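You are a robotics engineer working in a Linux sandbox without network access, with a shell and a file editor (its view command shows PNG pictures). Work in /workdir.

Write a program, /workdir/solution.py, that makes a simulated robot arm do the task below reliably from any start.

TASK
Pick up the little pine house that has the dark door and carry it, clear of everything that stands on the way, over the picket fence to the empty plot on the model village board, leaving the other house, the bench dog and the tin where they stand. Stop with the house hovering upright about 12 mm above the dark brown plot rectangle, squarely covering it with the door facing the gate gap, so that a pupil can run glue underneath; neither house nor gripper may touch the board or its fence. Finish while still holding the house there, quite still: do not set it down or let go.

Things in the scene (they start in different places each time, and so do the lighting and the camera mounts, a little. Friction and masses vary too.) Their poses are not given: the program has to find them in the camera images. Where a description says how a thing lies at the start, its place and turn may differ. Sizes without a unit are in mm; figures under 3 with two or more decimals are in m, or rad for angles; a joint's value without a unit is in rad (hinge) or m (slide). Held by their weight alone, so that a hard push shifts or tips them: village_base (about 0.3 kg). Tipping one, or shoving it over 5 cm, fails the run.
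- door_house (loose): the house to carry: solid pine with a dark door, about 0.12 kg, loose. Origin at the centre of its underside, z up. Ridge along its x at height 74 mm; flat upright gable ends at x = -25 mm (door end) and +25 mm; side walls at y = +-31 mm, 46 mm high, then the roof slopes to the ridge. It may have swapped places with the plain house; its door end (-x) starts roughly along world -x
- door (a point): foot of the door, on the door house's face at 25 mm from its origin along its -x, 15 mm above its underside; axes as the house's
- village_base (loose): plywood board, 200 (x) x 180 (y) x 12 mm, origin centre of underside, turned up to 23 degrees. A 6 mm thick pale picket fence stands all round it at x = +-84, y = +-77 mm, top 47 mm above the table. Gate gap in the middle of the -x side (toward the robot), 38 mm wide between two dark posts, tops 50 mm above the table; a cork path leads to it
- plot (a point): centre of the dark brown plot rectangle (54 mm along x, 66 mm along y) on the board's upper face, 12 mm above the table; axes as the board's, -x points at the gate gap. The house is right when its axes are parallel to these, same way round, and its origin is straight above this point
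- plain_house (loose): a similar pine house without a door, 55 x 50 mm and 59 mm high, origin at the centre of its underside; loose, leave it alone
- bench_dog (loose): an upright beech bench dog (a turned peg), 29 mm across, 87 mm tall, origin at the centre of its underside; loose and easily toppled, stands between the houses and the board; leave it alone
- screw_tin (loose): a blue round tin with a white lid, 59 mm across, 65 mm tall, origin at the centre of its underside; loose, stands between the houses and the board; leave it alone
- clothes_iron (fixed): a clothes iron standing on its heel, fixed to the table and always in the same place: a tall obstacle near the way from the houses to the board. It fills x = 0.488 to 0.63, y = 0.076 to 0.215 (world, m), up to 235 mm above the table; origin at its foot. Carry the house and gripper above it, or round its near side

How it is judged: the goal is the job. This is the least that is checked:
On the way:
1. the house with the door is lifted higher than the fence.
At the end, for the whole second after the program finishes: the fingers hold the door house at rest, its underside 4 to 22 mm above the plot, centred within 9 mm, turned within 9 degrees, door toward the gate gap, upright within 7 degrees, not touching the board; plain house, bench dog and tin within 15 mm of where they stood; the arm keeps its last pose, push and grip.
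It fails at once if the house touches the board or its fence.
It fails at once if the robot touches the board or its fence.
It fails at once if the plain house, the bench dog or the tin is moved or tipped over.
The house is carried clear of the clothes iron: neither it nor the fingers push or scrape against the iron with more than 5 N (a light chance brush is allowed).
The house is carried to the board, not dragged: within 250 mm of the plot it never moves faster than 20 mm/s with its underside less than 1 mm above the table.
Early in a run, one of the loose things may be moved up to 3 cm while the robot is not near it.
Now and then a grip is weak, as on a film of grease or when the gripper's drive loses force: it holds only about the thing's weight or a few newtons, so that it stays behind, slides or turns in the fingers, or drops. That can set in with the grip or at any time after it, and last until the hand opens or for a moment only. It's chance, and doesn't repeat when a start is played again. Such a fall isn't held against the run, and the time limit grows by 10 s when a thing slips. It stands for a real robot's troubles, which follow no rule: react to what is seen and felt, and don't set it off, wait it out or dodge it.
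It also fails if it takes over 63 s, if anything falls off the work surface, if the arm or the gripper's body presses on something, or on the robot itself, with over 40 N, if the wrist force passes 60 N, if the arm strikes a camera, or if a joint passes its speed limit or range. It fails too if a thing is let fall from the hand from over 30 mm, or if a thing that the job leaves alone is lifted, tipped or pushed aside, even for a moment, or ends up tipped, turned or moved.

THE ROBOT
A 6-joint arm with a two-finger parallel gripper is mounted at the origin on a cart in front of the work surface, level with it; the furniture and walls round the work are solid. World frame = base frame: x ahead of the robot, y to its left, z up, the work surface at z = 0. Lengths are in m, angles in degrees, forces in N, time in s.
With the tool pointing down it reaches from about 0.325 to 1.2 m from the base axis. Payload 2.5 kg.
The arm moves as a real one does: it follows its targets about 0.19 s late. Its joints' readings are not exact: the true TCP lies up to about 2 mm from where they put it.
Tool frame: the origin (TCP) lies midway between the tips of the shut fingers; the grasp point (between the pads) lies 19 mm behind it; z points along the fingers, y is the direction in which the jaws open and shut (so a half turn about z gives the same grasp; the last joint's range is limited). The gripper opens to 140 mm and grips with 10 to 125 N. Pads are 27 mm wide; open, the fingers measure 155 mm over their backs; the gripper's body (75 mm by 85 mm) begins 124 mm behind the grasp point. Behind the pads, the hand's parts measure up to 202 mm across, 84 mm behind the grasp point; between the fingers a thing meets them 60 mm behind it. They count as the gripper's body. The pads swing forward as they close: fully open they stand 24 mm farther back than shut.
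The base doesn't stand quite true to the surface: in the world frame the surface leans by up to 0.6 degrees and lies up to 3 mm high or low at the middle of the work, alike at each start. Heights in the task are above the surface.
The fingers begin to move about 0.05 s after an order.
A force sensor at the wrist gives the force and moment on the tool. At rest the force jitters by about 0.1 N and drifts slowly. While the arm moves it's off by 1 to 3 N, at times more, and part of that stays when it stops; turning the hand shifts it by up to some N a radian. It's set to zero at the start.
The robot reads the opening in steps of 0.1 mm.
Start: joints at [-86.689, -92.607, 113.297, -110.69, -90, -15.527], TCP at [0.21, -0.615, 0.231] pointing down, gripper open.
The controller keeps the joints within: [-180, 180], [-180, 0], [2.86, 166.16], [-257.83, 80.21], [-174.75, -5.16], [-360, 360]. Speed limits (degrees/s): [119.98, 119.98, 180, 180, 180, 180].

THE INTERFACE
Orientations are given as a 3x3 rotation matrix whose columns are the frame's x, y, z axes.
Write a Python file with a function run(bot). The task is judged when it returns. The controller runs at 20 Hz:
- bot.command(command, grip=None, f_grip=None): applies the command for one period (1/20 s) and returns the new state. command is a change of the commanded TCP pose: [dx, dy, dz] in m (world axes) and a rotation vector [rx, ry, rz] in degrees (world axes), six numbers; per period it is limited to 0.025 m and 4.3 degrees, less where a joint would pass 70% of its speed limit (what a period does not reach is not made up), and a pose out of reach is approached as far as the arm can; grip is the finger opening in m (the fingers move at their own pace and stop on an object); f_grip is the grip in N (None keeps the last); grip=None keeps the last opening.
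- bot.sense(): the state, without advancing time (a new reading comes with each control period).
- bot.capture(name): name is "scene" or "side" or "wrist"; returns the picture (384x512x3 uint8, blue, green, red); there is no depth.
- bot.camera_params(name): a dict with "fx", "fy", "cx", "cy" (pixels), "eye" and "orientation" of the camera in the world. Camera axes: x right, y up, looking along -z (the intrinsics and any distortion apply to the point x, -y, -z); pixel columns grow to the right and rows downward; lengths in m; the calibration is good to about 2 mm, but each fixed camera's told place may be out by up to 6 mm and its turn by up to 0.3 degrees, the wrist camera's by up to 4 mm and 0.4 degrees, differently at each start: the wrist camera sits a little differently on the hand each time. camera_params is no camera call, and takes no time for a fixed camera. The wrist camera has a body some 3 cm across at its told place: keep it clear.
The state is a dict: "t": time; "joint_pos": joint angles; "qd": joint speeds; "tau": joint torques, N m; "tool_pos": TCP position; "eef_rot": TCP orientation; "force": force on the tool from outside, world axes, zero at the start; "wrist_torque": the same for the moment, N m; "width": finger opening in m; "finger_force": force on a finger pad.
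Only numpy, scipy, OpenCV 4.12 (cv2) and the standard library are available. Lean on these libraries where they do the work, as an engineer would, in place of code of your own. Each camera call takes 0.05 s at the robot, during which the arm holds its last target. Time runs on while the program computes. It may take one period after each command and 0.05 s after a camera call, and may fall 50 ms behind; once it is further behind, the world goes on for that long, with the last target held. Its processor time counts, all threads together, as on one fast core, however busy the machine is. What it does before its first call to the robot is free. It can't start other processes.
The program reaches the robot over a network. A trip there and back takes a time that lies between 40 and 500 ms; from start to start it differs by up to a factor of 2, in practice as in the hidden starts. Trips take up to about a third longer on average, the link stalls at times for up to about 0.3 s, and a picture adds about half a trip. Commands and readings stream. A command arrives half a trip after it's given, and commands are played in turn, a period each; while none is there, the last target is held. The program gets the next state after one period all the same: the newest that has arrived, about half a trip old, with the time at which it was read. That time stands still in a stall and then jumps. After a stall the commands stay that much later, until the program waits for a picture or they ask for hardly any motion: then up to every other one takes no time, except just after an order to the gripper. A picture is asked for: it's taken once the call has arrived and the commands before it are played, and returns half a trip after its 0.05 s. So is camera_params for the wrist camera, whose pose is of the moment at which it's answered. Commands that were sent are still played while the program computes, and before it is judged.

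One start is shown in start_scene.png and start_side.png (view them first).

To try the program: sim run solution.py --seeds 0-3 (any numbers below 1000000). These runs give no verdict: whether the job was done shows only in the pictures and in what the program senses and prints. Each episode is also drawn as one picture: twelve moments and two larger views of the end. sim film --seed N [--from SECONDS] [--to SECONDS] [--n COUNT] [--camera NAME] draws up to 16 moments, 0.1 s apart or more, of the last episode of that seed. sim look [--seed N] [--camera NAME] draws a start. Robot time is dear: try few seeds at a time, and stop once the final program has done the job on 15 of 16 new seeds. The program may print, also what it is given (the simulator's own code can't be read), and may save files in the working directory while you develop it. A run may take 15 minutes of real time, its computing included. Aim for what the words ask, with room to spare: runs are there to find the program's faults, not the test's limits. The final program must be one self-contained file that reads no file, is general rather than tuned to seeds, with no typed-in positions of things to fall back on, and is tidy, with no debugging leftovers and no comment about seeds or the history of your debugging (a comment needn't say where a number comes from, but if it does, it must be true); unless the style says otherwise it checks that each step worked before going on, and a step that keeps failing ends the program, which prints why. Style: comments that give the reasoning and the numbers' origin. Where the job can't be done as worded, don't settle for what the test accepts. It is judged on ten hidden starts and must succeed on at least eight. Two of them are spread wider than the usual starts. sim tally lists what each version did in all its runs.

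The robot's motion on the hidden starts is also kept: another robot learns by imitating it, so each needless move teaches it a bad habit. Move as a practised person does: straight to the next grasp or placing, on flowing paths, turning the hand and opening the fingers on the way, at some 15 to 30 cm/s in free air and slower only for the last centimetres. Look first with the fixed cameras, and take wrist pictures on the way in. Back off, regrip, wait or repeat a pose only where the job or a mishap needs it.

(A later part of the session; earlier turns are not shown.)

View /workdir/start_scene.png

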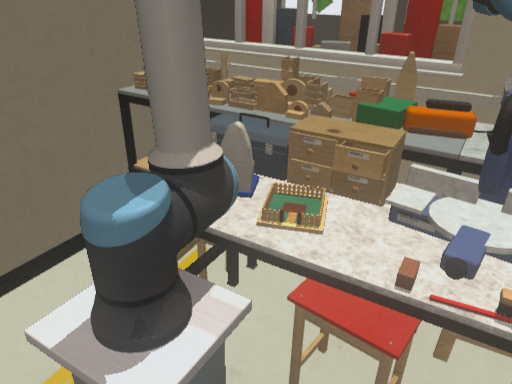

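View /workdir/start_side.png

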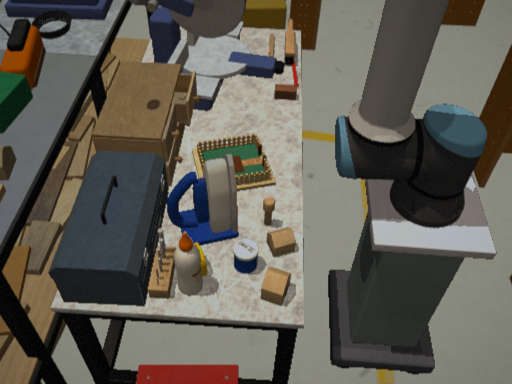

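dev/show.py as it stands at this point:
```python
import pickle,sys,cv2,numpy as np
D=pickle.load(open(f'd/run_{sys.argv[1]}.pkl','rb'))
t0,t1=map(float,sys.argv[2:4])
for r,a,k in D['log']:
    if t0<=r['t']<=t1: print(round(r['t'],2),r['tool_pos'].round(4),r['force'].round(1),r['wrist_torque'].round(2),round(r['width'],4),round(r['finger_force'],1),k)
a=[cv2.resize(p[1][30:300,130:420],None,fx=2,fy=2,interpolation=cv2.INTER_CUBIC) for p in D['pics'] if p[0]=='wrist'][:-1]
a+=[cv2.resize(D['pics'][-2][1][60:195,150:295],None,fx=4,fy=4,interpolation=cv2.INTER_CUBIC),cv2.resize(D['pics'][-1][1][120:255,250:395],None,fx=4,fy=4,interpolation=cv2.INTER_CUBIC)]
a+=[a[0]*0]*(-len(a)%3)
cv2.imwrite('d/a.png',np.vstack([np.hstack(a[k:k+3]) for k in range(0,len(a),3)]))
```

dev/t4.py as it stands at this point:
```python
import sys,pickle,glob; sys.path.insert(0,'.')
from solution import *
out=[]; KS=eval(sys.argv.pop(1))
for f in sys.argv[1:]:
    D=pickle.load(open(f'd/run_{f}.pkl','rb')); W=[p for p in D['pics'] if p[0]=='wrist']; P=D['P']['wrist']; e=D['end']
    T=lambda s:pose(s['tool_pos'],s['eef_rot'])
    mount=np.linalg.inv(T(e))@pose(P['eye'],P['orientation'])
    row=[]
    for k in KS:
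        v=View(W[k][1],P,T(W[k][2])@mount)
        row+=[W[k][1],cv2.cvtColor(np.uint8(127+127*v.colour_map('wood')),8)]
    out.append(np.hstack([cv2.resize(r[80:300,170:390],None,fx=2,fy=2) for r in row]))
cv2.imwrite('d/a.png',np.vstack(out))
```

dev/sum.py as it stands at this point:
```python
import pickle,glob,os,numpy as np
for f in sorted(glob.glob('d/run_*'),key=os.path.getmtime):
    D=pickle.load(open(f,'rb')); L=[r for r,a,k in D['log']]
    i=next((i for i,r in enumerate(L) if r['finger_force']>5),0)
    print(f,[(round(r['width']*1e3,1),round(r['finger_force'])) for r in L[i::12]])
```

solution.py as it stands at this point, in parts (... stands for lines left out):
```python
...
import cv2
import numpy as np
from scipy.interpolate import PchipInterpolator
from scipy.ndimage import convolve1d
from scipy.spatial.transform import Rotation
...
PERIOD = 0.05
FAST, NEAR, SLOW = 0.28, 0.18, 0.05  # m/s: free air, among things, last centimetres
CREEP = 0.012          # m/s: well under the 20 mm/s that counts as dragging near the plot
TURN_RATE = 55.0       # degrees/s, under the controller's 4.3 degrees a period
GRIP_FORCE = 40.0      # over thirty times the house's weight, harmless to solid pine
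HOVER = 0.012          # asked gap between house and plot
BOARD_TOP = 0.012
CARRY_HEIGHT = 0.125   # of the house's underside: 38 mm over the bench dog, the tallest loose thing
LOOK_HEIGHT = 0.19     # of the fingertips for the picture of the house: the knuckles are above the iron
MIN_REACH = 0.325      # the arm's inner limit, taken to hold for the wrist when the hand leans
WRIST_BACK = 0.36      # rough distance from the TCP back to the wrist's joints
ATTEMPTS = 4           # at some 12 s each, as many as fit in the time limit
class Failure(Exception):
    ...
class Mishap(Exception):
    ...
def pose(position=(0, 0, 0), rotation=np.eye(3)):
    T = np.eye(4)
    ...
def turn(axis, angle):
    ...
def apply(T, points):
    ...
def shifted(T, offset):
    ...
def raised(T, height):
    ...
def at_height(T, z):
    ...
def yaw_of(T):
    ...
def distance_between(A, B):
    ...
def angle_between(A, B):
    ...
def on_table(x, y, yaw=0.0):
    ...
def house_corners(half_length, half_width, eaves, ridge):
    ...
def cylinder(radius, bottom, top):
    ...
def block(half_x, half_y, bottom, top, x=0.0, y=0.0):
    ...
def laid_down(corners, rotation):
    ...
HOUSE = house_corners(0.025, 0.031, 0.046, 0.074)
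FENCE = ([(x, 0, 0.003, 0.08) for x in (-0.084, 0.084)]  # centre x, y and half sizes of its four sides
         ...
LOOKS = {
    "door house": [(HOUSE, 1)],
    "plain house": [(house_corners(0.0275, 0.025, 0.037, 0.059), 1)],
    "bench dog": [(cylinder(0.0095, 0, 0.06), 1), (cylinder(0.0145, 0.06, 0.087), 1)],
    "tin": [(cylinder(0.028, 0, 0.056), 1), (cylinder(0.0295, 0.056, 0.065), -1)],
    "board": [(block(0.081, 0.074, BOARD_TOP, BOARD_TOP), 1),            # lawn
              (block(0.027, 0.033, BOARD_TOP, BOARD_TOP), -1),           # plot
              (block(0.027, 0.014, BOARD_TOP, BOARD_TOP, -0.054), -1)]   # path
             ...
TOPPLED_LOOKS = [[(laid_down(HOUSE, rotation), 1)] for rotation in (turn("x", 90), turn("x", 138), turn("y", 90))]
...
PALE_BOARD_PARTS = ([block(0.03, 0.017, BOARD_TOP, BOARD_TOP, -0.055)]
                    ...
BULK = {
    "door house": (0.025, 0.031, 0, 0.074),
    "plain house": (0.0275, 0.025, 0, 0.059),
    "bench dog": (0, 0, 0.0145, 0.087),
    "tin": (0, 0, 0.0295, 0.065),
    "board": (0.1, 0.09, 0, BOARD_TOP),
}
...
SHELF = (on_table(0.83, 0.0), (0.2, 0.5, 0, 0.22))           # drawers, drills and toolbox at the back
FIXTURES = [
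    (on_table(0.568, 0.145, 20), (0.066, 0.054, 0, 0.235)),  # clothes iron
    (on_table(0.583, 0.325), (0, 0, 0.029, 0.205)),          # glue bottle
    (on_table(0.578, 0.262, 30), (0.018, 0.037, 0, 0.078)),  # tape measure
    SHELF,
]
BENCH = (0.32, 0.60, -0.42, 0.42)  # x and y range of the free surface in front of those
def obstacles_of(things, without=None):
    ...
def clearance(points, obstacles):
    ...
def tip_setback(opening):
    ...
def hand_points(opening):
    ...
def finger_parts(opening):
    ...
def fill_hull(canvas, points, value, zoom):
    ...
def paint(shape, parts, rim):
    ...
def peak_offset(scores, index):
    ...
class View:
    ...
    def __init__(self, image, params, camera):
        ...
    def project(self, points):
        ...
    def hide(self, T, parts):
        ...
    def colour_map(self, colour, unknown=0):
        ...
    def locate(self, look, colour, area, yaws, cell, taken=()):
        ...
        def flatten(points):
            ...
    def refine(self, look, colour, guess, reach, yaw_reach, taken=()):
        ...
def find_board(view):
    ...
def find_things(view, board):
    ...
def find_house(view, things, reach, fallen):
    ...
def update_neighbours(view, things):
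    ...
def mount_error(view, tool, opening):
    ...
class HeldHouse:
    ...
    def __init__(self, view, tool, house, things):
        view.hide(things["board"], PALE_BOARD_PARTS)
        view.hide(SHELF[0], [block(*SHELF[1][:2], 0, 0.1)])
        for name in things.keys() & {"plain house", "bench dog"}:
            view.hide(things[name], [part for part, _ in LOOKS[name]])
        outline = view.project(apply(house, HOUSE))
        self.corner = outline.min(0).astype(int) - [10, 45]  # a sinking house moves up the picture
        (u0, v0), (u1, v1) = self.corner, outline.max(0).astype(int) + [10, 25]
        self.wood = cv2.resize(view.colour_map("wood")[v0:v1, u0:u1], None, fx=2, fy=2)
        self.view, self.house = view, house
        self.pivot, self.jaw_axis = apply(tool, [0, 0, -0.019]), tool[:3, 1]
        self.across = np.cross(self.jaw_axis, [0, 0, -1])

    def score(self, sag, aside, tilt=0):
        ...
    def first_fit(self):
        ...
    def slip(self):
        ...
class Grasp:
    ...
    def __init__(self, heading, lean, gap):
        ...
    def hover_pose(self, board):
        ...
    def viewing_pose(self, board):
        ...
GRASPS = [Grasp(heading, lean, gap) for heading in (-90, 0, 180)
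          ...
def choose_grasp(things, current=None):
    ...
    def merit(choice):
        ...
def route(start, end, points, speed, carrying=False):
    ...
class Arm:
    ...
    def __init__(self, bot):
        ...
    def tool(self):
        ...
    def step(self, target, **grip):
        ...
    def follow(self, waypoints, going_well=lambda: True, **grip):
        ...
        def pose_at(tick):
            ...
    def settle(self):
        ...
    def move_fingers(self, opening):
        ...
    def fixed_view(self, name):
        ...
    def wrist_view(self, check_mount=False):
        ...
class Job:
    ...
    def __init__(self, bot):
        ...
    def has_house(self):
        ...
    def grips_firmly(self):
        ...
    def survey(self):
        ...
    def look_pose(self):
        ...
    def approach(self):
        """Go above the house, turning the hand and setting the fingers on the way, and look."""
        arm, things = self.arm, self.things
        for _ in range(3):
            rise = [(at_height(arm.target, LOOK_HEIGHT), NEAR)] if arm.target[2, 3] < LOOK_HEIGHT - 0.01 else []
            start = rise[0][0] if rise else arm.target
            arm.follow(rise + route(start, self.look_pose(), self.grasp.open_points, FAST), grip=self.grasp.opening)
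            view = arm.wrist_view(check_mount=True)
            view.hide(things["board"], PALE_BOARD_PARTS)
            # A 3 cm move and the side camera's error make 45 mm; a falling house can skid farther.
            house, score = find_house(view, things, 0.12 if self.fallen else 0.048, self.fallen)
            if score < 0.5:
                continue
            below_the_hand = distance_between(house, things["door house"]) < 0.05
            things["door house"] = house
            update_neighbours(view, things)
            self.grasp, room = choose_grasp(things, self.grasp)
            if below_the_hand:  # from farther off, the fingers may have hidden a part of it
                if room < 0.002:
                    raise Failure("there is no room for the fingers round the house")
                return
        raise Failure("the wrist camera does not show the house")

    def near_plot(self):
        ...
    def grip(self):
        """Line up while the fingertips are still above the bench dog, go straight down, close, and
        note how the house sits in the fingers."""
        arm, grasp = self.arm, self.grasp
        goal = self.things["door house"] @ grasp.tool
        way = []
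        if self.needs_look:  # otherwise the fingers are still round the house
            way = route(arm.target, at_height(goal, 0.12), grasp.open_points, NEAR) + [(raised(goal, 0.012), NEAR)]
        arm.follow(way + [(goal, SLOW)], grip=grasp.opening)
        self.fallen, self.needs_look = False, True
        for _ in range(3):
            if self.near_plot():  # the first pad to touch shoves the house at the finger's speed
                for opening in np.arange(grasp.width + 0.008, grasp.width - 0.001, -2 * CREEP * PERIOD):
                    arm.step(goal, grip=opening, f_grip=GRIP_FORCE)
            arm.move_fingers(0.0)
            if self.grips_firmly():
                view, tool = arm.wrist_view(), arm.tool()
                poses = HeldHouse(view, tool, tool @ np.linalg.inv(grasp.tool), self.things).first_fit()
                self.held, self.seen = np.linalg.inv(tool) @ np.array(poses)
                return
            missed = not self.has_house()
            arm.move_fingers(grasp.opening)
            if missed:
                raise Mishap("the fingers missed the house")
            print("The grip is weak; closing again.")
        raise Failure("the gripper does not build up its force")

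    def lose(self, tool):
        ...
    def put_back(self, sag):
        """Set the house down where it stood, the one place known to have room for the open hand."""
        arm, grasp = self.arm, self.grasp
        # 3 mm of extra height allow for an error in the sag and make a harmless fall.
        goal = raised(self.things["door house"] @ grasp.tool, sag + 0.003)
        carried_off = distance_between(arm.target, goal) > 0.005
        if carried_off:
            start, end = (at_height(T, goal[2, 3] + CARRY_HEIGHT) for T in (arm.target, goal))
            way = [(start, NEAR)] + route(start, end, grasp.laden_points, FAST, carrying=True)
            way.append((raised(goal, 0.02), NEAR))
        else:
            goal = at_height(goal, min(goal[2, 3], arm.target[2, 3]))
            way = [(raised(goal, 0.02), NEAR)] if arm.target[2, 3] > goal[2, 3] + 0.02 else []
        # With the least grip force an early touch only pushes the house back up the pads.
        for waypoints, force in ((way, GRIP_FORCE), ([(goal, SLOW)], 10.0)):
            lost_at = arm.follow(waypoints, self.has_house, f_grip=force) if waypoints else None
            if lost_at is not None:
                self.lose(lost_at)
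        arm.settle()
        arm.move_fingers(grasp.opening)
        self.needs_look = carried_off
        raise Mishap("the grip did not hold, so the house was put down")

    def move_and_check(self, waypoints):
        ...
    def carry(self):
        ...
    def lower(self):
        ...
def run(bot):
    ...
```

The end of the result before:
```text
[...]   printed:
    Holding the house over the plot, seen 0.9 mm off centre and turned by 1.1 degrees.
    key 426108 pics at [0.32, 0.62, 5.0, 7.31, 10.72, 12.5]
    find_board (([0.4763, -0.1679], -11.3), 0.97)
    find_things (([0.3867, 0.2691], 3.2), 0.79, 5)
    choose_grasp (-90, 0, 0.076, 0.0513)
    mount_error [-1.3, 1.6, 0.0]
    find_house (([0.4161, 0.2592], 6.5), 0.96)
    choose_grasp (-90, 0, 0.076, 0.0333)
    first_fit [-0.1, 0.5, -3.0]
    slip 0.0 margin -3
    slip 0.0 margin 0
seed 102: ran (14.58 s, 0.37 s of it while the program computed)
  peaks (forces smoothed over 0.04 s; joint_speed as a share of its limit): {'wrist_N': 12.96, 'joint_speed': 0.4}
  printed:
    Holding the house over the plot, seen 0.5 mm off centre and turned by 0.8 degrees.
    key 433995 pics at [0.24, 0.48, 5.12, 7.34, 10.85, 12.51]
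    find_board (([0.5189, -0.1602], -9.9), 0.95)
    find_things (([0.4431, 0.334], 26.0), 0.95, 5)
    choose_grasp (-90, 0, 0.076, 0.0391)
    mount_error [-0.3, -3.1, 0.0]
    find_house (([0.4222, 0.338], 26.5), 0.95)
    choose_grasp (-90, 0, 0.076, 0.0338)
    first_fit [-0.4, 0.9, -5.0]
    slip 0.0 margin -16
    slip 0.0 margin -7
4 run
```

```bash
cd /workdir; python3 dev/show.py 404386 23.6 25.0 | cut -c1-110; python3 - <<'E'
import pickle,numpy as np,cv2
im=np.full((900,1500,3),255,np.uint8)
for j,k in enumerate(['426108','416072','400636']):
    L=[r for r,a,kk in pickle.load(open(f'd/run_{k}.pkl','rb'))['log']]
    t=np.array([r['t'] for r in L]); P=np.array([r['tool_pos'] for r in L]); i=np.r_[True,np.diff(t)>0]; t,P=t[i],P[i]
    v=np.linalg.norm(np.diff(P,axis=0),axis=1)/np.diff(t)
    for y,x,c in ((v,t[1:],(0,0,255)),(P[:,2],t,(255,0,0)),(P[:,0]-.2,t,(0,150,0))):
        cv2.polylines(im,[np.c_[x*110,300*j+290-y*800].astype(np.int32)],False,c)
    cv2.line(im,(0,300*j+290),(1500,300*j+290),(0,0,0))
cv2.imwrite('d/b.png',im)
L=[r for r,a,kk in pickle.load(open('d/run_426266.pkl','rb'))['log']]
print([(round(r['t'],2),round(r['width']*1e3,1),round(r['tool_pos'][2]*1e3,1)) for r in L if 12.8<r['t']<14.7])
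E
```

View /workdir/d/b.png

```text
23.62 [ 0.5023 -0.1503  0.1417] [-0.2  0.6 -1.6] [0.03 0.01 0.  ] 0.0492 40.0 {}
23.67 [ 0.5023 -0.1504  0.1417] [-0.3  0.5 -1.5] [ 0.03 -0.01  0.  ] 0.0492 40.0 {}
23.72 [ 0.5024 -0.1504  0.1416] [-0.2  0.6 -1.3] [0.03 0.   0.01] 0.0492 40.0 {}
23.77 [ 0.5023 -0.1506  0.1415] [-0.1  0.7 -1.2] [ 0.06 -0.01 -0.01] 0.0492 40.1 {}
23.82 [ 0.5022 -0.151   0.141 ] [ 0.1  0.8 -0.8] [ 0.09 -0.    0.  ] 0.0496 19.1 {}
23.87 [ 0.502  -0.1519  0.1399] [ 0.2  1.  -0.3] [ 0.1  -0.03 -0.  ] 0.0497 12.9 {}
23.92 [ 0.5015 -0.1533  0.1379] [ 0.5  0.5 -1.2] [ 0.13 -0.02 -0.01] 0.0488 47.4 {}
23.98 [ 0.5007 -0.156   0.1342] [ 0.1  0.7 -1.1] [ 0.11 -0.03  0.  ] 0.0488 47.4 {}
24.02 [ 0.4999 -0.1586  0.1309] [ 0.6  1.5 -1. ] [ 0.07 -0.02 -0.  ] 0.0488 47.4 {}
24.07 [ 0.4987 -0.1618  0.1262] [ 0.8  0.6 -1.1] [ 0.01  0.01 -0.  ] 0.0488 47.4 {}
24.12 [ 0.4975 -0.165   0.1215] [ 0.3  0.3 -2. ] [-0.04  0.03 -0.01] 0.0488 47.4 {}
24.17 [ 0.4965 -0.1676  0.1174] [ 0.4  0.7 -2.6] [-0.06  0.04 -0.  ] 0.0488 47.4 {}
24.22 [ 0.4957 -0.1696  0.1145] [-0.2  0.4 -2.4] [-0.04  0.03 -0.  ] 0.0488 47.4 {}
24.27 [ 0.4951 -0.171   0.1122] [-0.4  0.2 -2. ] [-0.02  0.02 -0.01] 0.0488 47.4 {}
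24.31 [ 0.495  -0.1716  0.1114] [-0.1  0.4 -1.9] [-0.    0.02  0.01] 0.0488 47.4 {}
24.37 [ 0.4948 -0.1722  0.1105] [-0.2  0.6 -1.8] [ 0.    0.02 -0.  ] 0.0488 47.4 {}
24.65 [ 0.4946 -0.173   0.1095] [-0.1  0.8 -1.6] [ 0.03  0.01 -0.  ] 0.0488 47.4 {}
24.7 [ 0.4946 -0.173   0.1095] [-0.   0.8 -1.6] [ 0.03  0.01 -0.  ] 0.0488 47.4 {}
24.74 [ 0.4946 -0.1731  0.1094] [-0.1  0.7 -1.6] [ 0.02 -0.    0.  ] 0.0488 47.4 {}
24.8 [ 0.4946 -0.1731  0.1094] [-0.   0.7 -1.4] [0.03 0.01 0.  ] 0.0488 47.4 {}
24.85 [ 0.4946 -0.1731  0.1094] [ 0.   0.8 -1.4] [ 0.05 -0.01 -0.  ] 0.0488 47.4 {}
24.9 [ 0.4945 -0.1732  0.1092] [-0.1  0.8 -1.4] [ 0.05 -0.01 -0.01] 0.0488 47.4 {}
24.95 [ 0.4944 -0.1737  0.1087] [-0.1  0.7 -1.2] [ 0.07 -0.01 -0.01] 0.0488 47.4 {}
25.0 [ 0.4942 -0.1744  0.1076] [-0.3  0.6 -0.6] [ 0.09 -0.01 -0.  ] 0.0488 47.4 {}
[(12.85, 76.0, np.float64(44.9)), (12.9, 76.0, np.float64(39.0)), (12.94, 76.0, np.float64(35.0)), (12.99, 76.0, np.float64(30.9)), (13.05, 76.0, np.float64(27.3)), (13.1, 76.0, np.float64(25.1)), (13.14, 76.0, np.float64(23.7)), (13.2, 76.0, np.float64(22.4)), (13.24, 68.1, np.float64(21.8)), (13.29, 57.8, np.float64(21.3)), (13.35, 55.7, np.float64(20.9)), (13.39, 54.4, np.float64(20.8)), (13.44, 53.3, np.float64(20.7)), (13.49, 52.1, np.float64(20.6)), (13.55, 50.8, np.float64(20.6)), (13.6, 49.8, np.float64(20.6)), (13.64, 49.2, np.float64(20.7)), (13.69, 49.2, np.float64(20.8)), (13.74, 49.2, np.float64(20.8)), (14.0, 49.2, np.float64(20.7)), (14.04, 49.2, np.float64(20.7)), (14.09, 49.2, np.float64(20.7)), (14.15, 49.2, np.float64(20.7)), (14.2, 49.2, np.float64(20.7)), (14.25, 49.2, np.float64(20.8)), (14.29, 49.2, np.float64(20.8)), (14.34, 49.2, np.float64(20.8)), (14.39, 49.2, np.float64(20.9)), (14.44, 49.2, np.float64(21.2)), (14.5, 49.2, np.float64(21.7)), (14.55, 49.2, np.float64(22.3)), (14.59, 49.2, np.float64(23.1)), (14.64, 49.2, np.float64(24.7))]
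```

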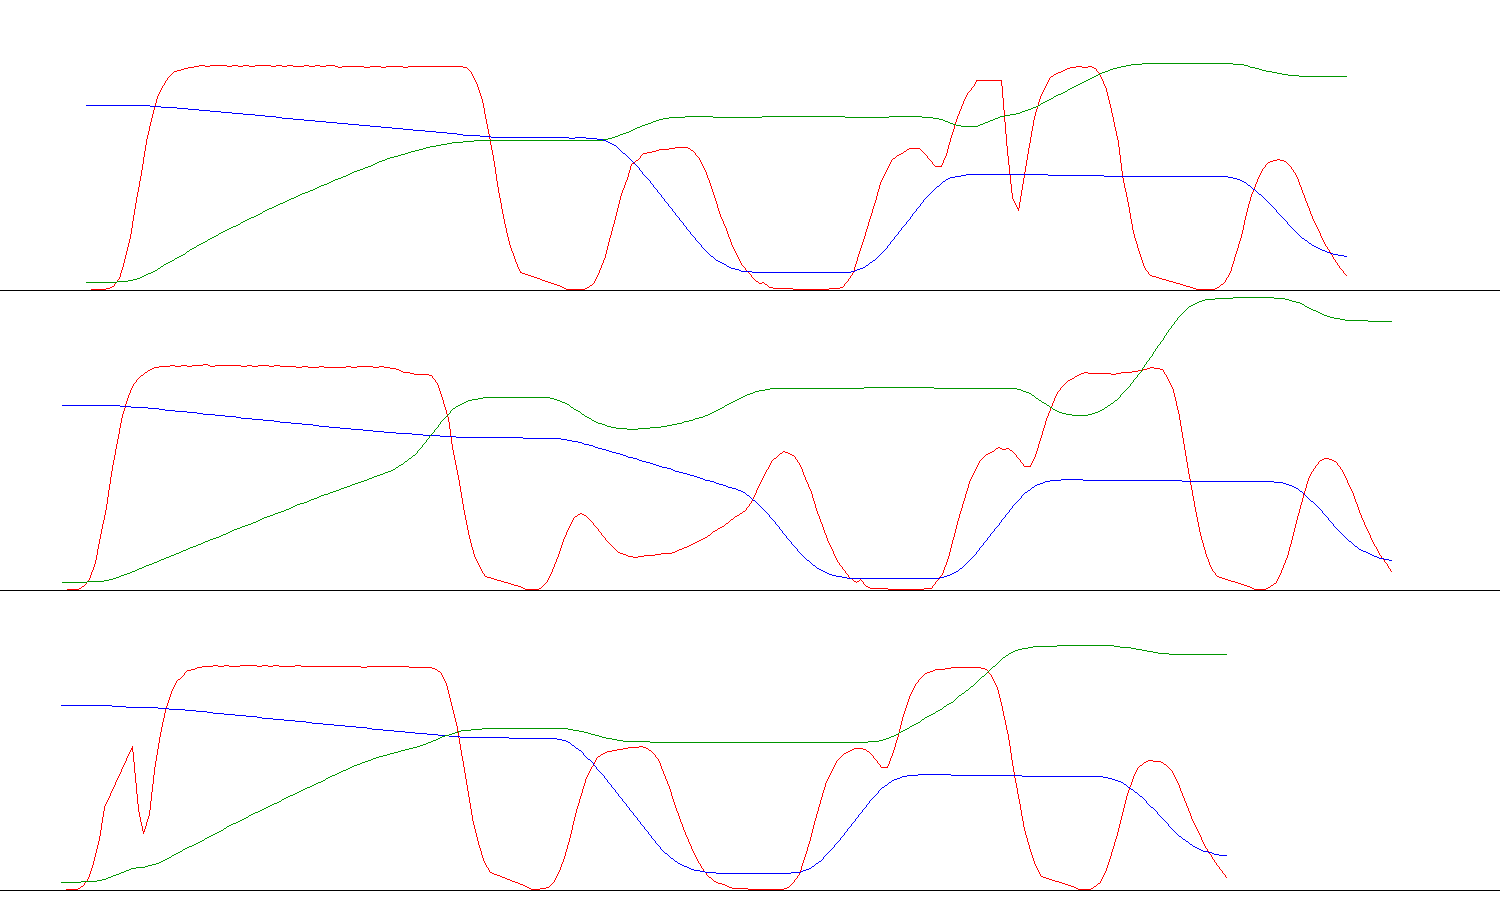

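```bash
cd /workdir; python3 -m pyflakes solution.py 2>/dev/null; awk 'length>120' solution.py; sim run solution.py --seeds 2000-2007
cat > dev/ends.py <<'E'
import glob,cv2,numpy as np,sys,os
o=[]
for s in range(int(sys.argv[1]),int(sys.argv[1])+8):
    im=cv2.imread(max(glob.glob(f'pics/film_*_{s}.png'),key=os.path.getmtime))
    r=np.hstack([im[760:1080,170:490],im[740:1060,740:1000],cv2.resize(im[500:660,1030:1190],None,fx=2,fy=2)]).copy(); cv2.putText(r,str(s),(5,20),0,.7,(0,0,255),2); o.append(r)
cv2.imwrite('d/a.png',np.vstack([np.hstack(o[k:k+2]) for k in range(0,8,2)]))
E
python3 dev/ends.py 2000
```

View /workdir/d/a.png

```text
seed 2000: ran (22.82 s, 0.28 s of it while the program computed)
  peaks (forces smoothed over 0.04 s; joint_speed as a share of its limit): {'wrist_N': 21.93, 'joint_speed': 0.39}
  printed:
    Mishap: the grip did not hold, so the house was put down.
    Holding the house over the plot, seen 0.6 mm off centre and turned by 0.2 degrees.
seed 2001: ran (13.47 s, 0.3 s of it while the program computed)
  peaks (forces smoothed over 0.04 s; joint_speed as a share of its limit): {'wrist_N': 16.31, 'joint_speed': 0.4}
  printed:
    Holding the house over the plot, seen 0.1 mm off centre and turned by 0.5 degrees.
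seed 2002: ran (13.74 s, 0.3 s of it while the program computed)
  peaks (forces smoothed over 0.04 s; joint_speed as a share of its limit): {'wrist_N': 14.23, 'joint_speed': 0.4}
  printed:
    Holding the house over the plot, seen 0.3 mm off centre and turned by 1.1 degrees.
seed 2003: ran (13.04 s, 0.23 s of it while the program computed)
  peaks (forces smoothed over 0.04 s; joint_speed as a share of its limit): {'wrist_N': 15.81, 'joint_speed': 0.4}
  printed:
    Holding the house over the plot, seen 0.5 mm off centre and turned by 0.4 degrees.
seed 2004: ran (13.39 s, 0.23 s of it while the program computed)
  peaks (forces smoothed over 0.04 s; joint_speed as a share of its limit): {'wrist_N': 10.54, 'joint_speed': 0.4}
  printed:
    Holding the house over the plot, seen 0.7 mm off centre and turned by 0.4 degrees.
seed 2005: ran (13.87 s, 0.3 s of it while the program computed)
  peaks (forces smoothed over 0.04 s; joint_speed as a share of its limit): {'wrist_N': 10.82, 'joint_speed': 0.39}
  printed:
    Holding the house over the plot, seen 1.3 mm off centre and turned by 0.6 degrees.
seed 2006: ran (15.07 s, 0.23 s of it while the program computed)
  peaks (forces smoothed over 0.04 s; joint_speed as a share of its limit): {'wrist_N': 14.16, 'joint_speed': 0.41}
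  printed:
    Holding the house over the plot, seen 0.3 mm off centre and turned by 0.9 degrees.
seed 2007: ran (13.41 s, 0.17 s of it while the program computed)
  peaks (forces smoothed over 0.04 s; joint_speed as a share of its limit): {'wrist_N': 15.47, 'joint_speed': 0.4}
  printed:
    Holding the house over the plot, seen 1.1 mm off centre and turned by 0.2 degrees.
seed 2000 drawn, picture: /workdir/pics/film_39_2000.png
seed 2001 drawn, picture: /workdir/pics/film_39_2001.png
seed 2002 drawn, picture: /workdir/pics/film_39_2002.png
seed 2003 drawn, picture: /workdir/pics/film_39_2003.png
seed 2004 drawn, picture: /workdir/pics/film_39_2004.png
seed 2005 drawn, picture: /workdir/pics/film_39_2005.png
seed 2006 drawn, picture: /workdir/pics/film_39_2006.png
seed 2007 drawn, picture: /workdir/pics/film_39_2007.png
8 run
```

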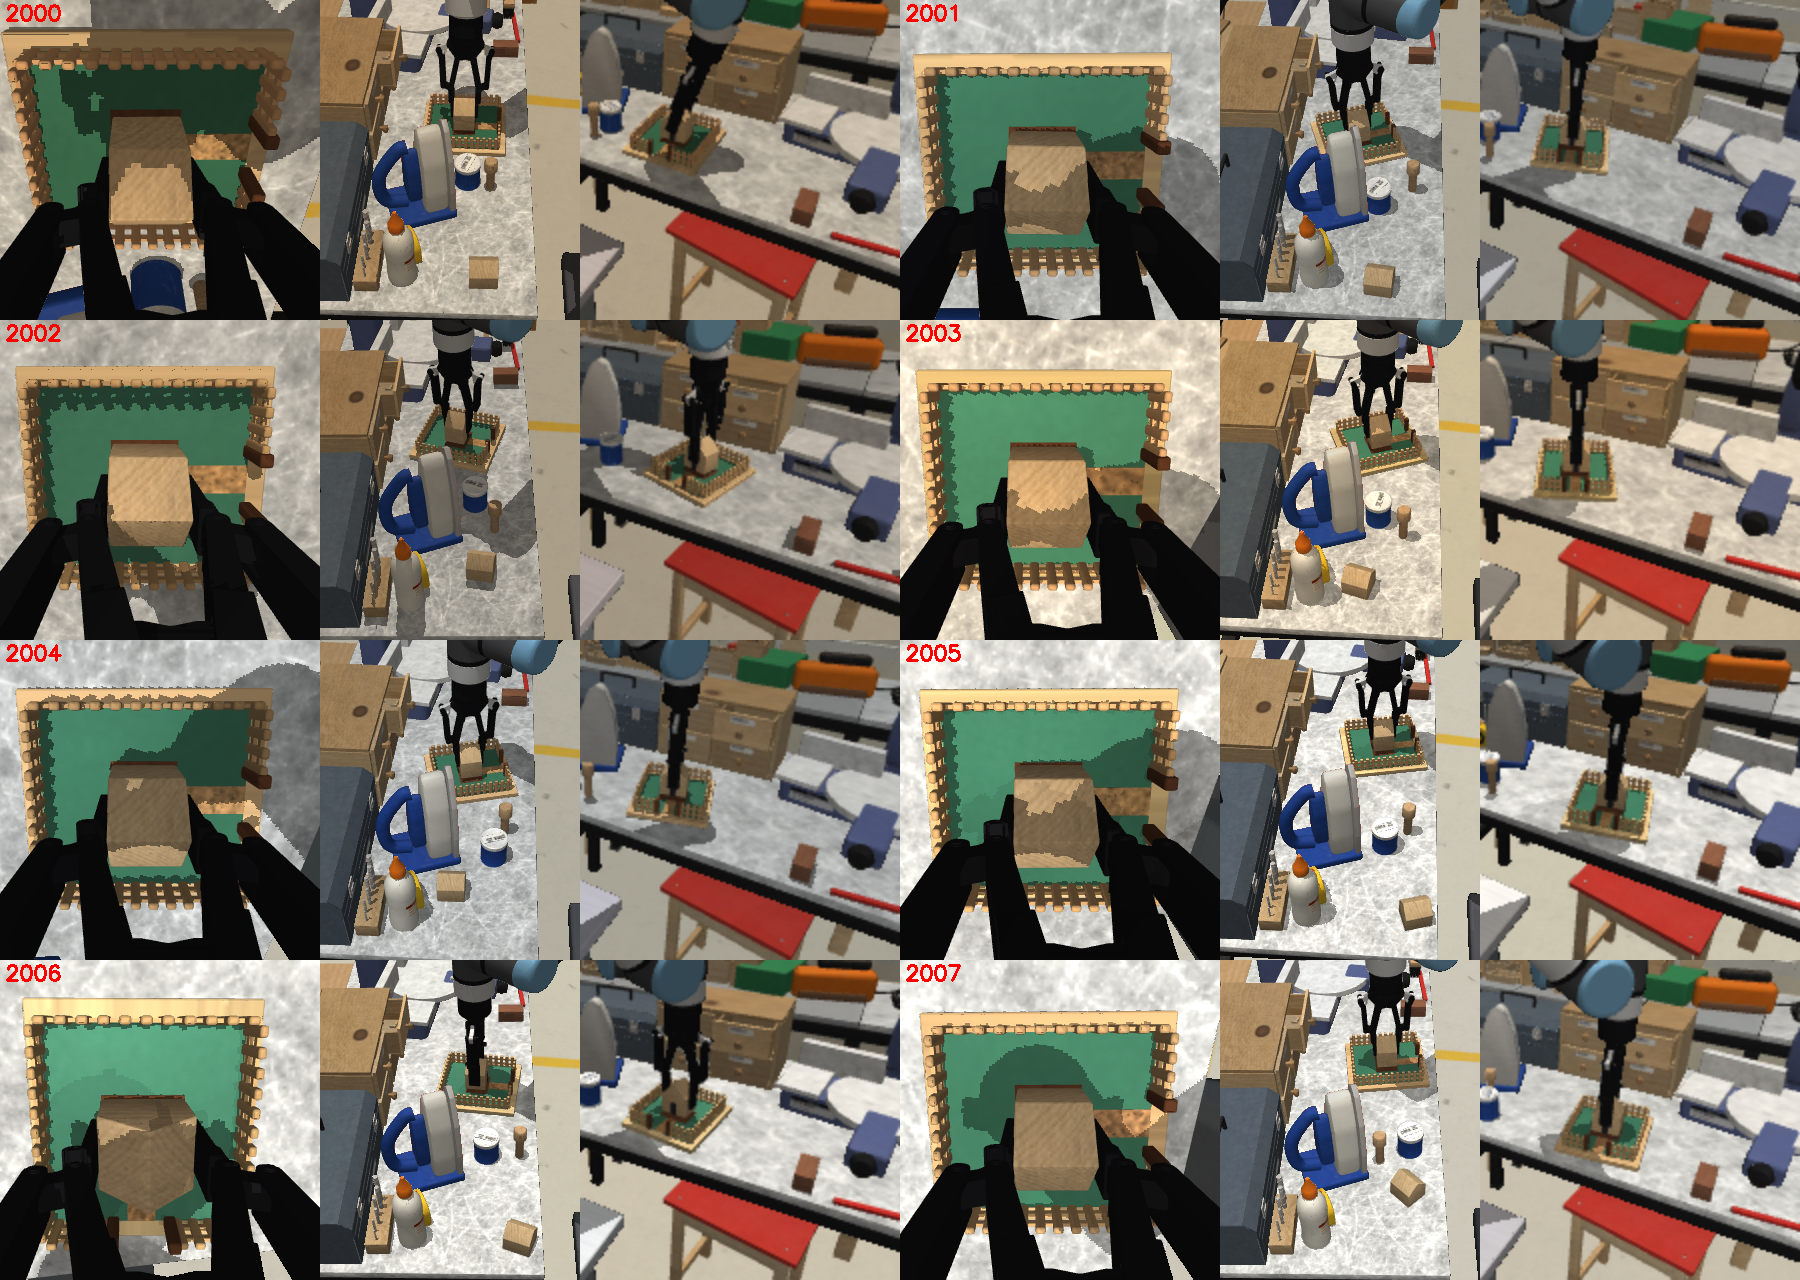

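```bash
cd /workdir; f=$(sim film --seed 2000 --from 6.5 --to 16 --n 16 --camera wrist | awk '{print $NF}' | tail -1); cp $f d/b.png; sim run solution.py --seeds 2008-2015 | grep -v drawn; python3 dev/ends.py 2008
```

View /workdir/d/b.png

View /workdir/d/a.png

```text
seed 2008: ran (13.47 s, 0.23 s of it while the program computed)
  peaks (forces smoothed over 0.04 s; joint_speed as a share of its limit): {'wrist_N': 12.06, 'joint_speed': 0.4}
  printed:
    Holding the house over the plot, seen 1.1 mm off centre and turned by 0.8 degrees.
seed 2009: ran (14.23 s, 0.24 s of it while the program computed)
  peaks (forces smoothed over 0.04 s; joint_speed as a share of its limit): {'wrist_N': 16.67, 'joint_speed': 0.37}
  printed:
    Holding the house over the plot, seen 1.4 mm off centre and turned by 0.9 degrees.
seed 2010: ran (12.99 s, 0.17 s of it while the program computed)
  peaks (forces smoothed over 0.04 s; joint_speed as a share of its limit): {'wrist_N': 10.46, 'joint_speed': 0.41}
  printed:
    Holding the house over the plot, seen 1.0 mm off centre and turned by 1.7 degrees.
seed 2011: ran (12.92 s, 0.19 s of it while the program computed)
  peaks (forces smoothed over 0.04 s; joint_speed as a share of its limit): {'wrist_N': 15.71, 'joint_speed': 0.4}
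  printed:
    Holding the house over the plot, seen 0.3 mm off centre and turned by 1.0 degrees.
seed 2012: ran (13.43 s, 0.06 s of it while the program computed)
  peaks (forces smoothed over 0.04 s; joint_speed as a share of its limit): {'wrist_N': 16.15, 'joint_speed': 0.45}
  printed:
    Holding the house over the plot, seen 0.8 mm off centre and turned by 2.0 degrees.
seed 2013: ran (13.36 s, 0.17 s of it while the program computed)
  peaks (forces smoothed over 0.04 s; joint_speed as a share of its limit): {'wrist_N': 11.54, 'joint_speed': 0.39}
  printed:
    Holding the house over the plot, seen 1.0 mm off centre and turned by 0.6 degrees.
seed 2014: ran (13.77 s, 0.17 s of it while the program computed)
  peaks (forces smoothed over 0.04 s; joint_speed as a share of its limit): {'wrist_N': 11.78, 'joint_speed': 0.41}
  printed:
    Holding the house over the plot, seen 0.7 mm off centre and turned by 0.7 degrees.
seed 2015: ran (12.62 s, 0.28 s of it while the program computed)
  peaks (forces smoothed over 0.04 s; joint_speed as a share of its limit): {'wrist_N': 9.11, 'joint_speed': 0.42}
  printed:
    Holding the house over the plot, seen 0.8 mm off centre and turned by 0.7 degrees.
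8 run
```

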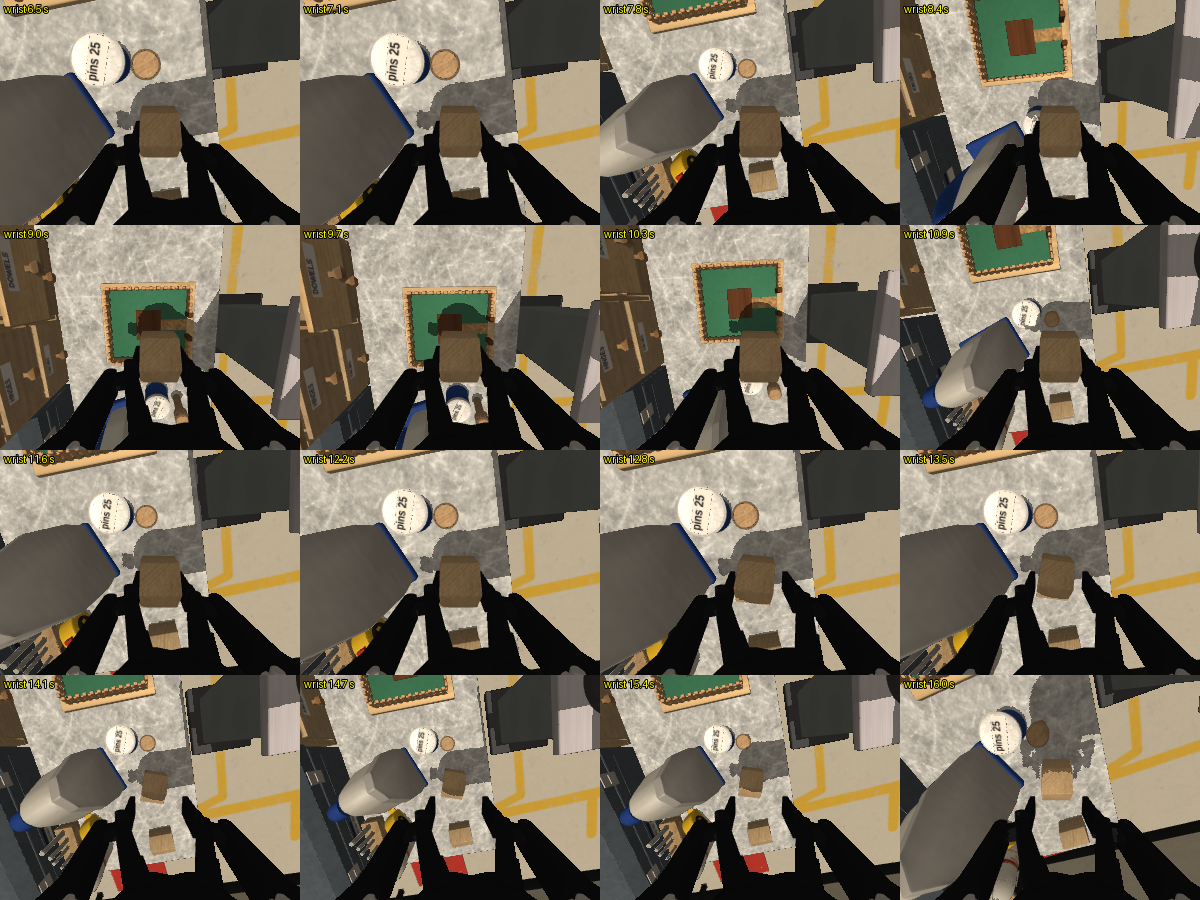

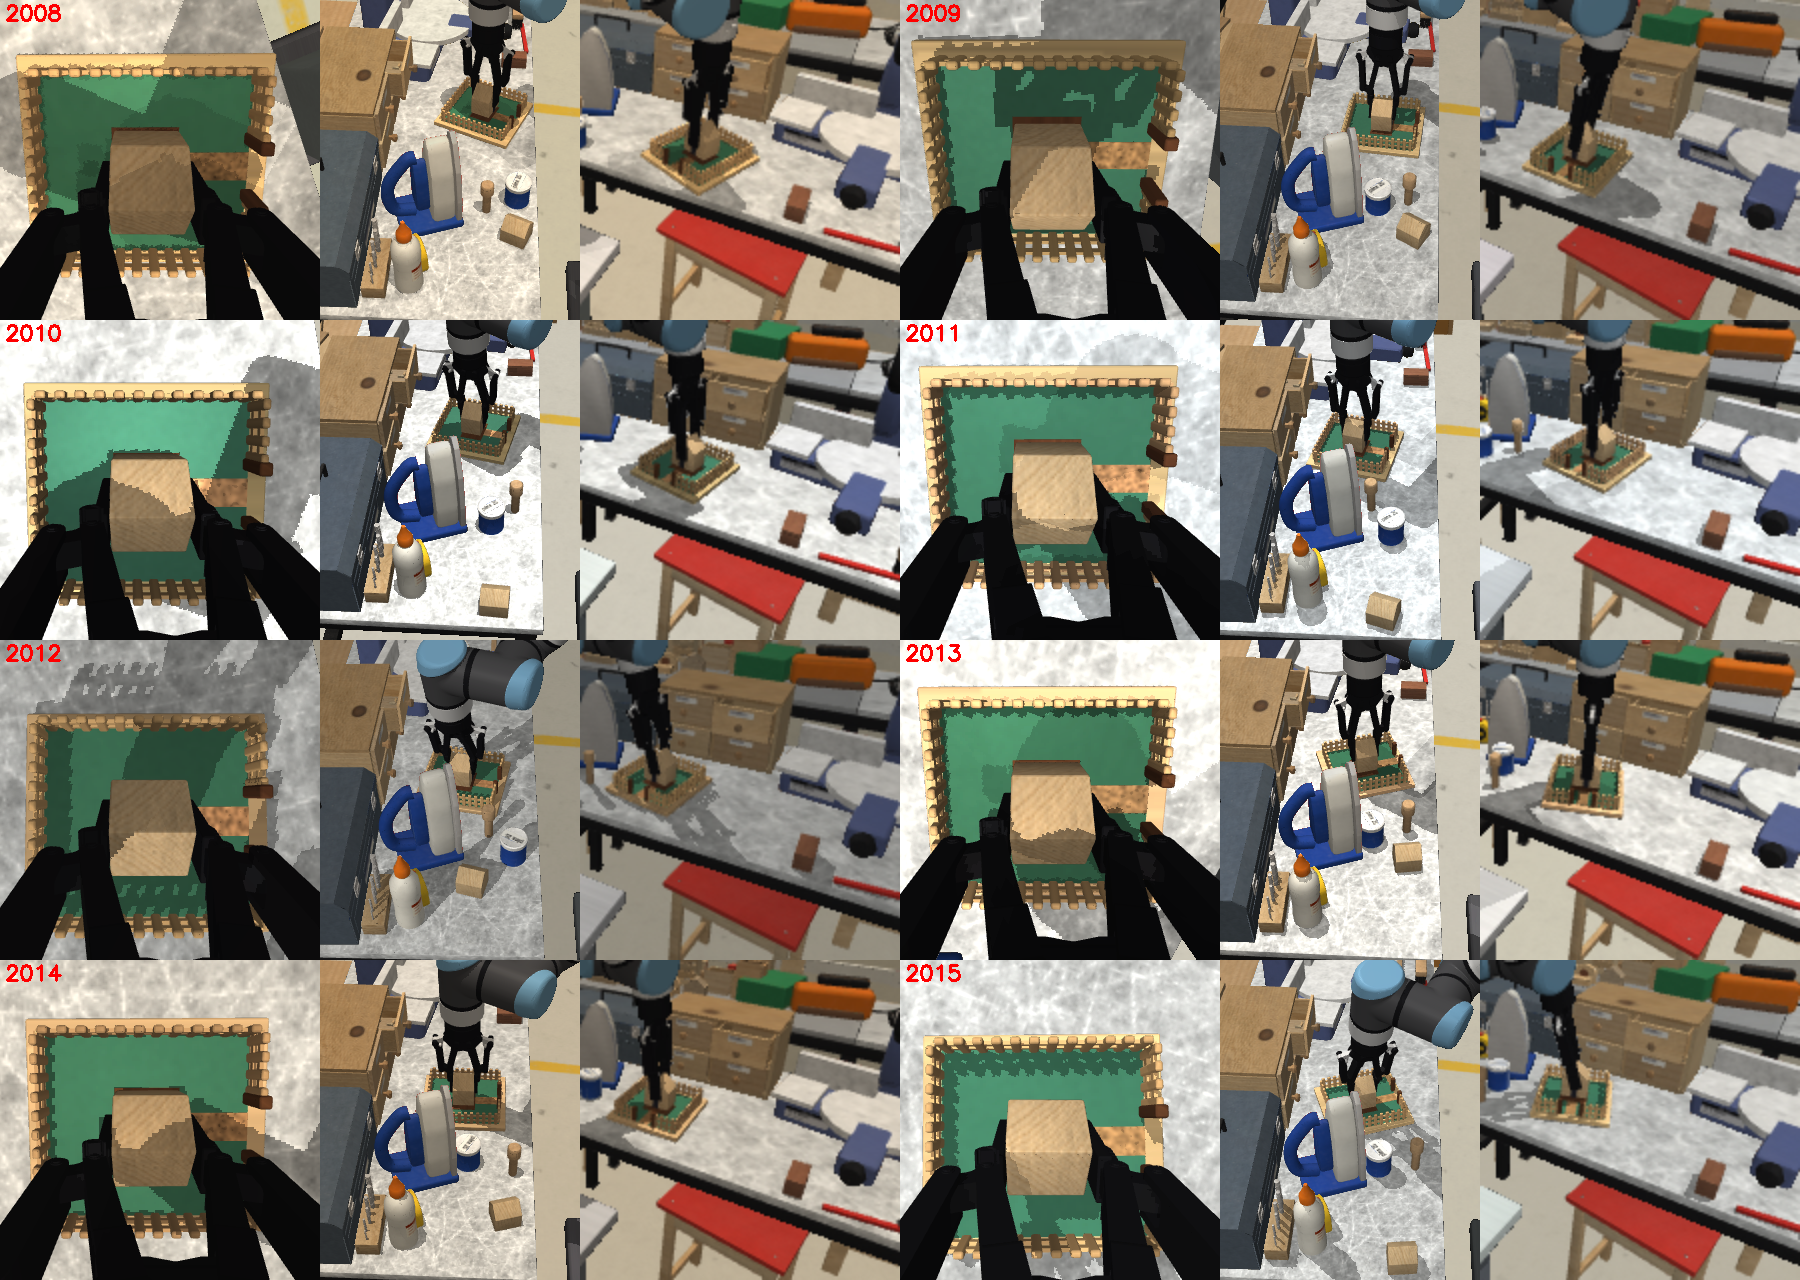

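```bash
cd /workdir; cat solution.py dev/tail.py > dev/a.py; sim run dev/a.py --seeds 2000 | tee d/o.txt; K=$(awk '/key/{print $2}' d/o.txt); python3 dev/t4.py "(1,2)" $K; python3 dev/sum.py | tail -1
```

View /workdir/d/a.png

```text
seed 2000: ran (23.91 s, 0.39 s of it while the program computed)
  peaks (forces smoothed over 0.04 s; joint_speed as a share of its limit): {'wrist_N': 22.71, 'joint_speed': 0.39}
  printed:
    Mishap: the grip did not hold, so the house was put down.
    Holding the house over the plot, seen 0.5 mm off centre and turned by 0.2 degrees.
    key 428928 pics at [0.29, 0.52, 4.56, 6.84, 9.57, 15.07, 17.36, 19.98, 21.73]
    find_board (([0.4727, -0.1252], -0.4), 0.97)
    find_things (([0.4197, 0.1724], -8.0), 0.93, 5)
    choose_grasp (-90, 0, 0.066, 0.0075)
    mount_error [-0.1, -0.7, 0.0]
    find_house (([0.4164, 0.1727], -9.9), 0.91)
    choose_grasp (-90, 0, 0.066, 0.0067)
    first_fit [0.2, 1.0, -2.0]
    slip 0.0155 margin 349
    mount_error [0.1, -0.0, 0.0]
    find_house (([0.4228, 0.1729], -16.4), 0.89)
    choose_grasp (-90, -16, 0.066, 0.0063)
    first_fit [0.4, 1.4, -2.0]
    slip 0.0 margin 0
    slip 0.0 margin 59
seed 2000 drawn, picture: /workdir/pics/film_48_2000.png
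1 run
d/run_428928.pkl [(49.2, 41), (49.3, 37), (49.3, 37), (49.3, 37), (49.3, 37), (49.3, 37), (49.3, 37), (49.3, 37), (49.3, 37), (49.3, 37), (66.0, 0), (66.0, 0), (66.0, 0), (66.0, 0), (66.0, 0), (66.0, 0), (50.0, 4), (49.2, 40), (49.2, 40), (49.2, 40), (49.2, 40), (49.2, 40), (49.2, 40)]
```

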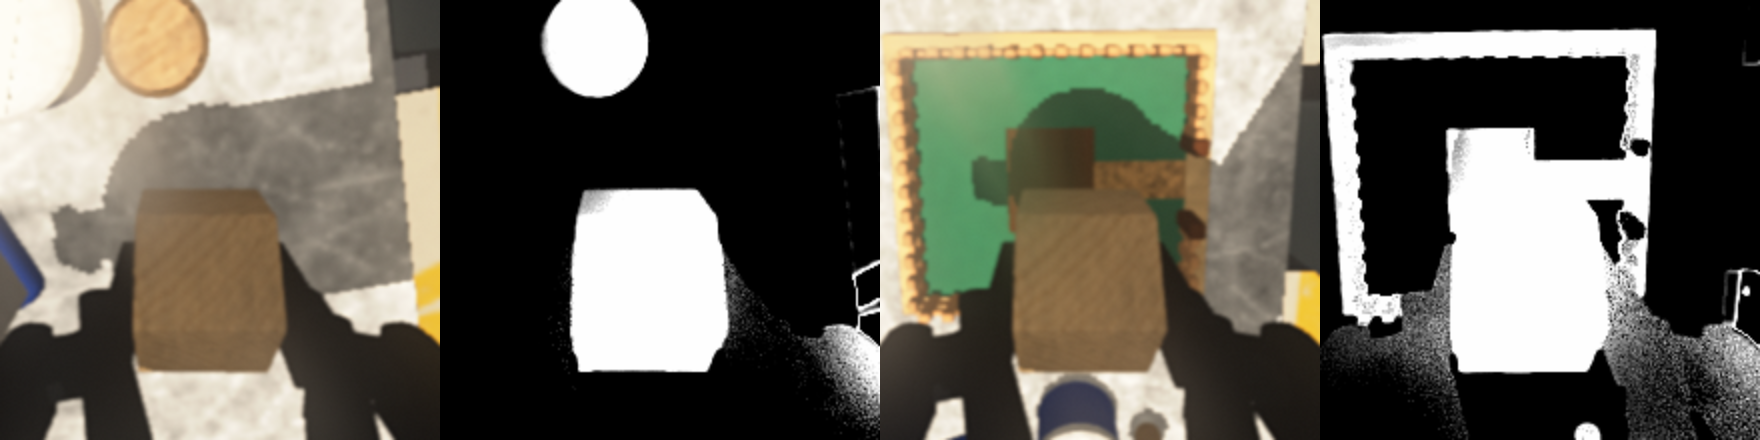

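```bash
cd /workdir; python3 - <<'E'
s=open('solution.py').read()
def rep(a,b):
    global s
    assert s.count(a)==1,a
    s=s.replace(a,b)
rep('''        view.hide(things["board"], PALE_BOARD_PARTS)
        view.hide(SHELF''','''        plot = block(0.03, 0.036, BOARD_TOP, BOARD_TOP)  # shaded and under glare, it too can pass for pine
        view.hide(things["board"], PALE_BOARD_PARTS + [plot])
        view.hide(SHELF''')
a=s.index("        # 3 mm of extra height"); b=s.index("        for waypoints, force in")
s=s[:a]+'''        goal = self.things["door house"] @ grasp.tool
        above = raised(goal, sag + 0.02)
        carried_off = distance_between(arm.target, goal) > 0.005
        way = []
        if carried_off:
            start, end = (at_height(T, goal[2, 3] + CARRY_HEIGHT + sag) for T in (arm.target, goal))
            way = [(start, NEAR)] + route(start, end, grasp.laden_points, FAST, carrying=True)
        if carried_off or arm.target[2, 3] > above[2, 3]:
            way.append((above, NEAR))
        # At the least grip force the table pushes a sunken house back up the pads, so the hand can
        # go all the way down and nothing is let fall, however wrong the estimate of the sag.
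        landing = [(goal, CREEP if self.near_plot() else SLOW)]
'''+s[b:]
rep("([(goal, SLOW)], 10.0))","(landing, 10.0))")
open('solution.py','w').write(s)
E
cat > dev/t9.py <<'E'
import sys,pickle,glob; sys.path.insert(0,'.')
from solution import *
T=lambda s:pose(s['tool_pos'],s['eef_rot'])
for f in sorted(glob.glob('d/run_*')):
    D=pickle.load(open(f,'rb')); W=[p for p in D['pics'] if p[0]=='wrist']; P=D['P']; e=D['end']
    if '426266' in f: W=W[2:]
    if '404386' in f: W=W[3:]
    c=[d[1] for d in D['dbg'] if d[0]=='choose_grasp'][1]; g=[x for x in GRASPS if (x.heading,x.lean,round(x.opening,3))==c[:3]][0]
    mount=np.linalg.inv(T(e))@pose(P['wrist']['eye'],P['wrist']['orientation']); t=T(W[0][2])
    mount=mount@pose(mount_error(View(W[0][1],P['wrist'],t@mount),t,W[0][2]['width']))
    def V(k):
        t=T(W[k][2]); v=View(W[k][1],P['wrist'],t@mount); v.hide(t,sum(finger_parts(W[k][2]['width']),[])); return v,t
    b=on_table(*D['dbg'][0][1][0][0]); v,t=V(2); v.hide(t@np.linalg.inv(g.tool),[HOUSE]); b,_=v.refine(LOOKS['board'],v.colour_map('green'),b,.05,30); th={'board':b}
    v,t=V(1); seen=np.linalg.inv(t)@HeldHouse(v,t,t@np.linalg.inv(g.tool),th).first_fit()[1]
    print(f,c[:2],[[round(1e3*HeldHouse(*V(k),raised(V(k)[1]@seen,s),th).slip()) for s in (-.002,0,.002,.004,.006,.01)] for k in ((2,) if '428928' in f else (2,-2))])
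E
python3 dev/t9.py
(cat solution.py dev/tail.py; echo "MODE='slide'"; cat dev/inj.py) > dev/i_slide.py; sim run dev/i_slide.py --seeds 4;  cat solution.py dev/tail.py > dev/a.py; sim run dev/a.py --seeds 2000
```

```text
d/run_400636.pkl (-90, 0) [[0, 0, 0, 0, 0, 12], [0, 0, 0, 0, 0, 0]]
d/run_404386.pkl (-90, 0) [[0, 0, 0, 0, 8, 12], [0, 0, 0, 8, 10, 14]]
d/run_416072.pkl (180, 0) [[0, 0, 0, 0, 0, 0], [0, 0, 0, 0, 0, 10]]
d/run_426108.pkl (-90, 0) [[0, 0, 0, 0, 0, 10], [0, 0, 0, 0, 0, 0]]
d/run_426266.pkl (-90, 0) [[0, 0, 0, 0, 0, 10], [0, 0, 0, 0, 0, 0]]
d/run_428928.pkl (-90, 0) [[0, 0, 0, 0, 0, 10]]
d/run_433995.pkl (-90, 0) [[0, 0, 0, 0, 6, 10], [0, 0, 0, 0, 0, 10]]
seed 4: stopped at 15.23 s: the force at the wrist passed 60 N (15.23 s, 0.28 s of it while the program computed)
  peaks (forces smoothed over 0.04 s; joint_speed as a share of its limit): {'wrist_N': 60.55, 'joint_speed': 0.41}
  printed:
    inject slide at 9.7333 [0.41024506 0.11042196 0.14442031]
seed 4 drawn, picture: /workdir/pics/film_49_4.png
1 run
seed 2000: ran (13.42 s, 0.27 s of it while the program computed)
  peaks (forces smoothed over 0.04 s; joint_speed as a share of its limit): {'wrist_N': 22.11, 'joint_speed': 0.39}
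  printed:
    Holding the house over the plot, seen 0.6 mm off centre and turned by 0.7 degrees.
    key 428928 pics at [0.29, 0.52, 4.56, 6.84, 9.57, 11.24]
    find_board (([0.4727, -0.1252], -0.4), 0.97)
    find_things (([0.4197, 0.1724], -8.0), 0.93, 5)
    choose_grasp (-90, 0, 0.066, 0.0075)
    mount_error [-0.1, -0.7, 0.0]
    find_house (([0.4164, 0.1727], -9.9), 0.91)
    choose_grasp (-90, 0, 0.066, 0.0067)
    first_fit [0.1, 0.5, -2.0]
    slip 0.0 margin 0
    slip 0.0 margin -4
seed 2000 drawn, picture: /workdir/pics/film_50_2000.png
1 run
```

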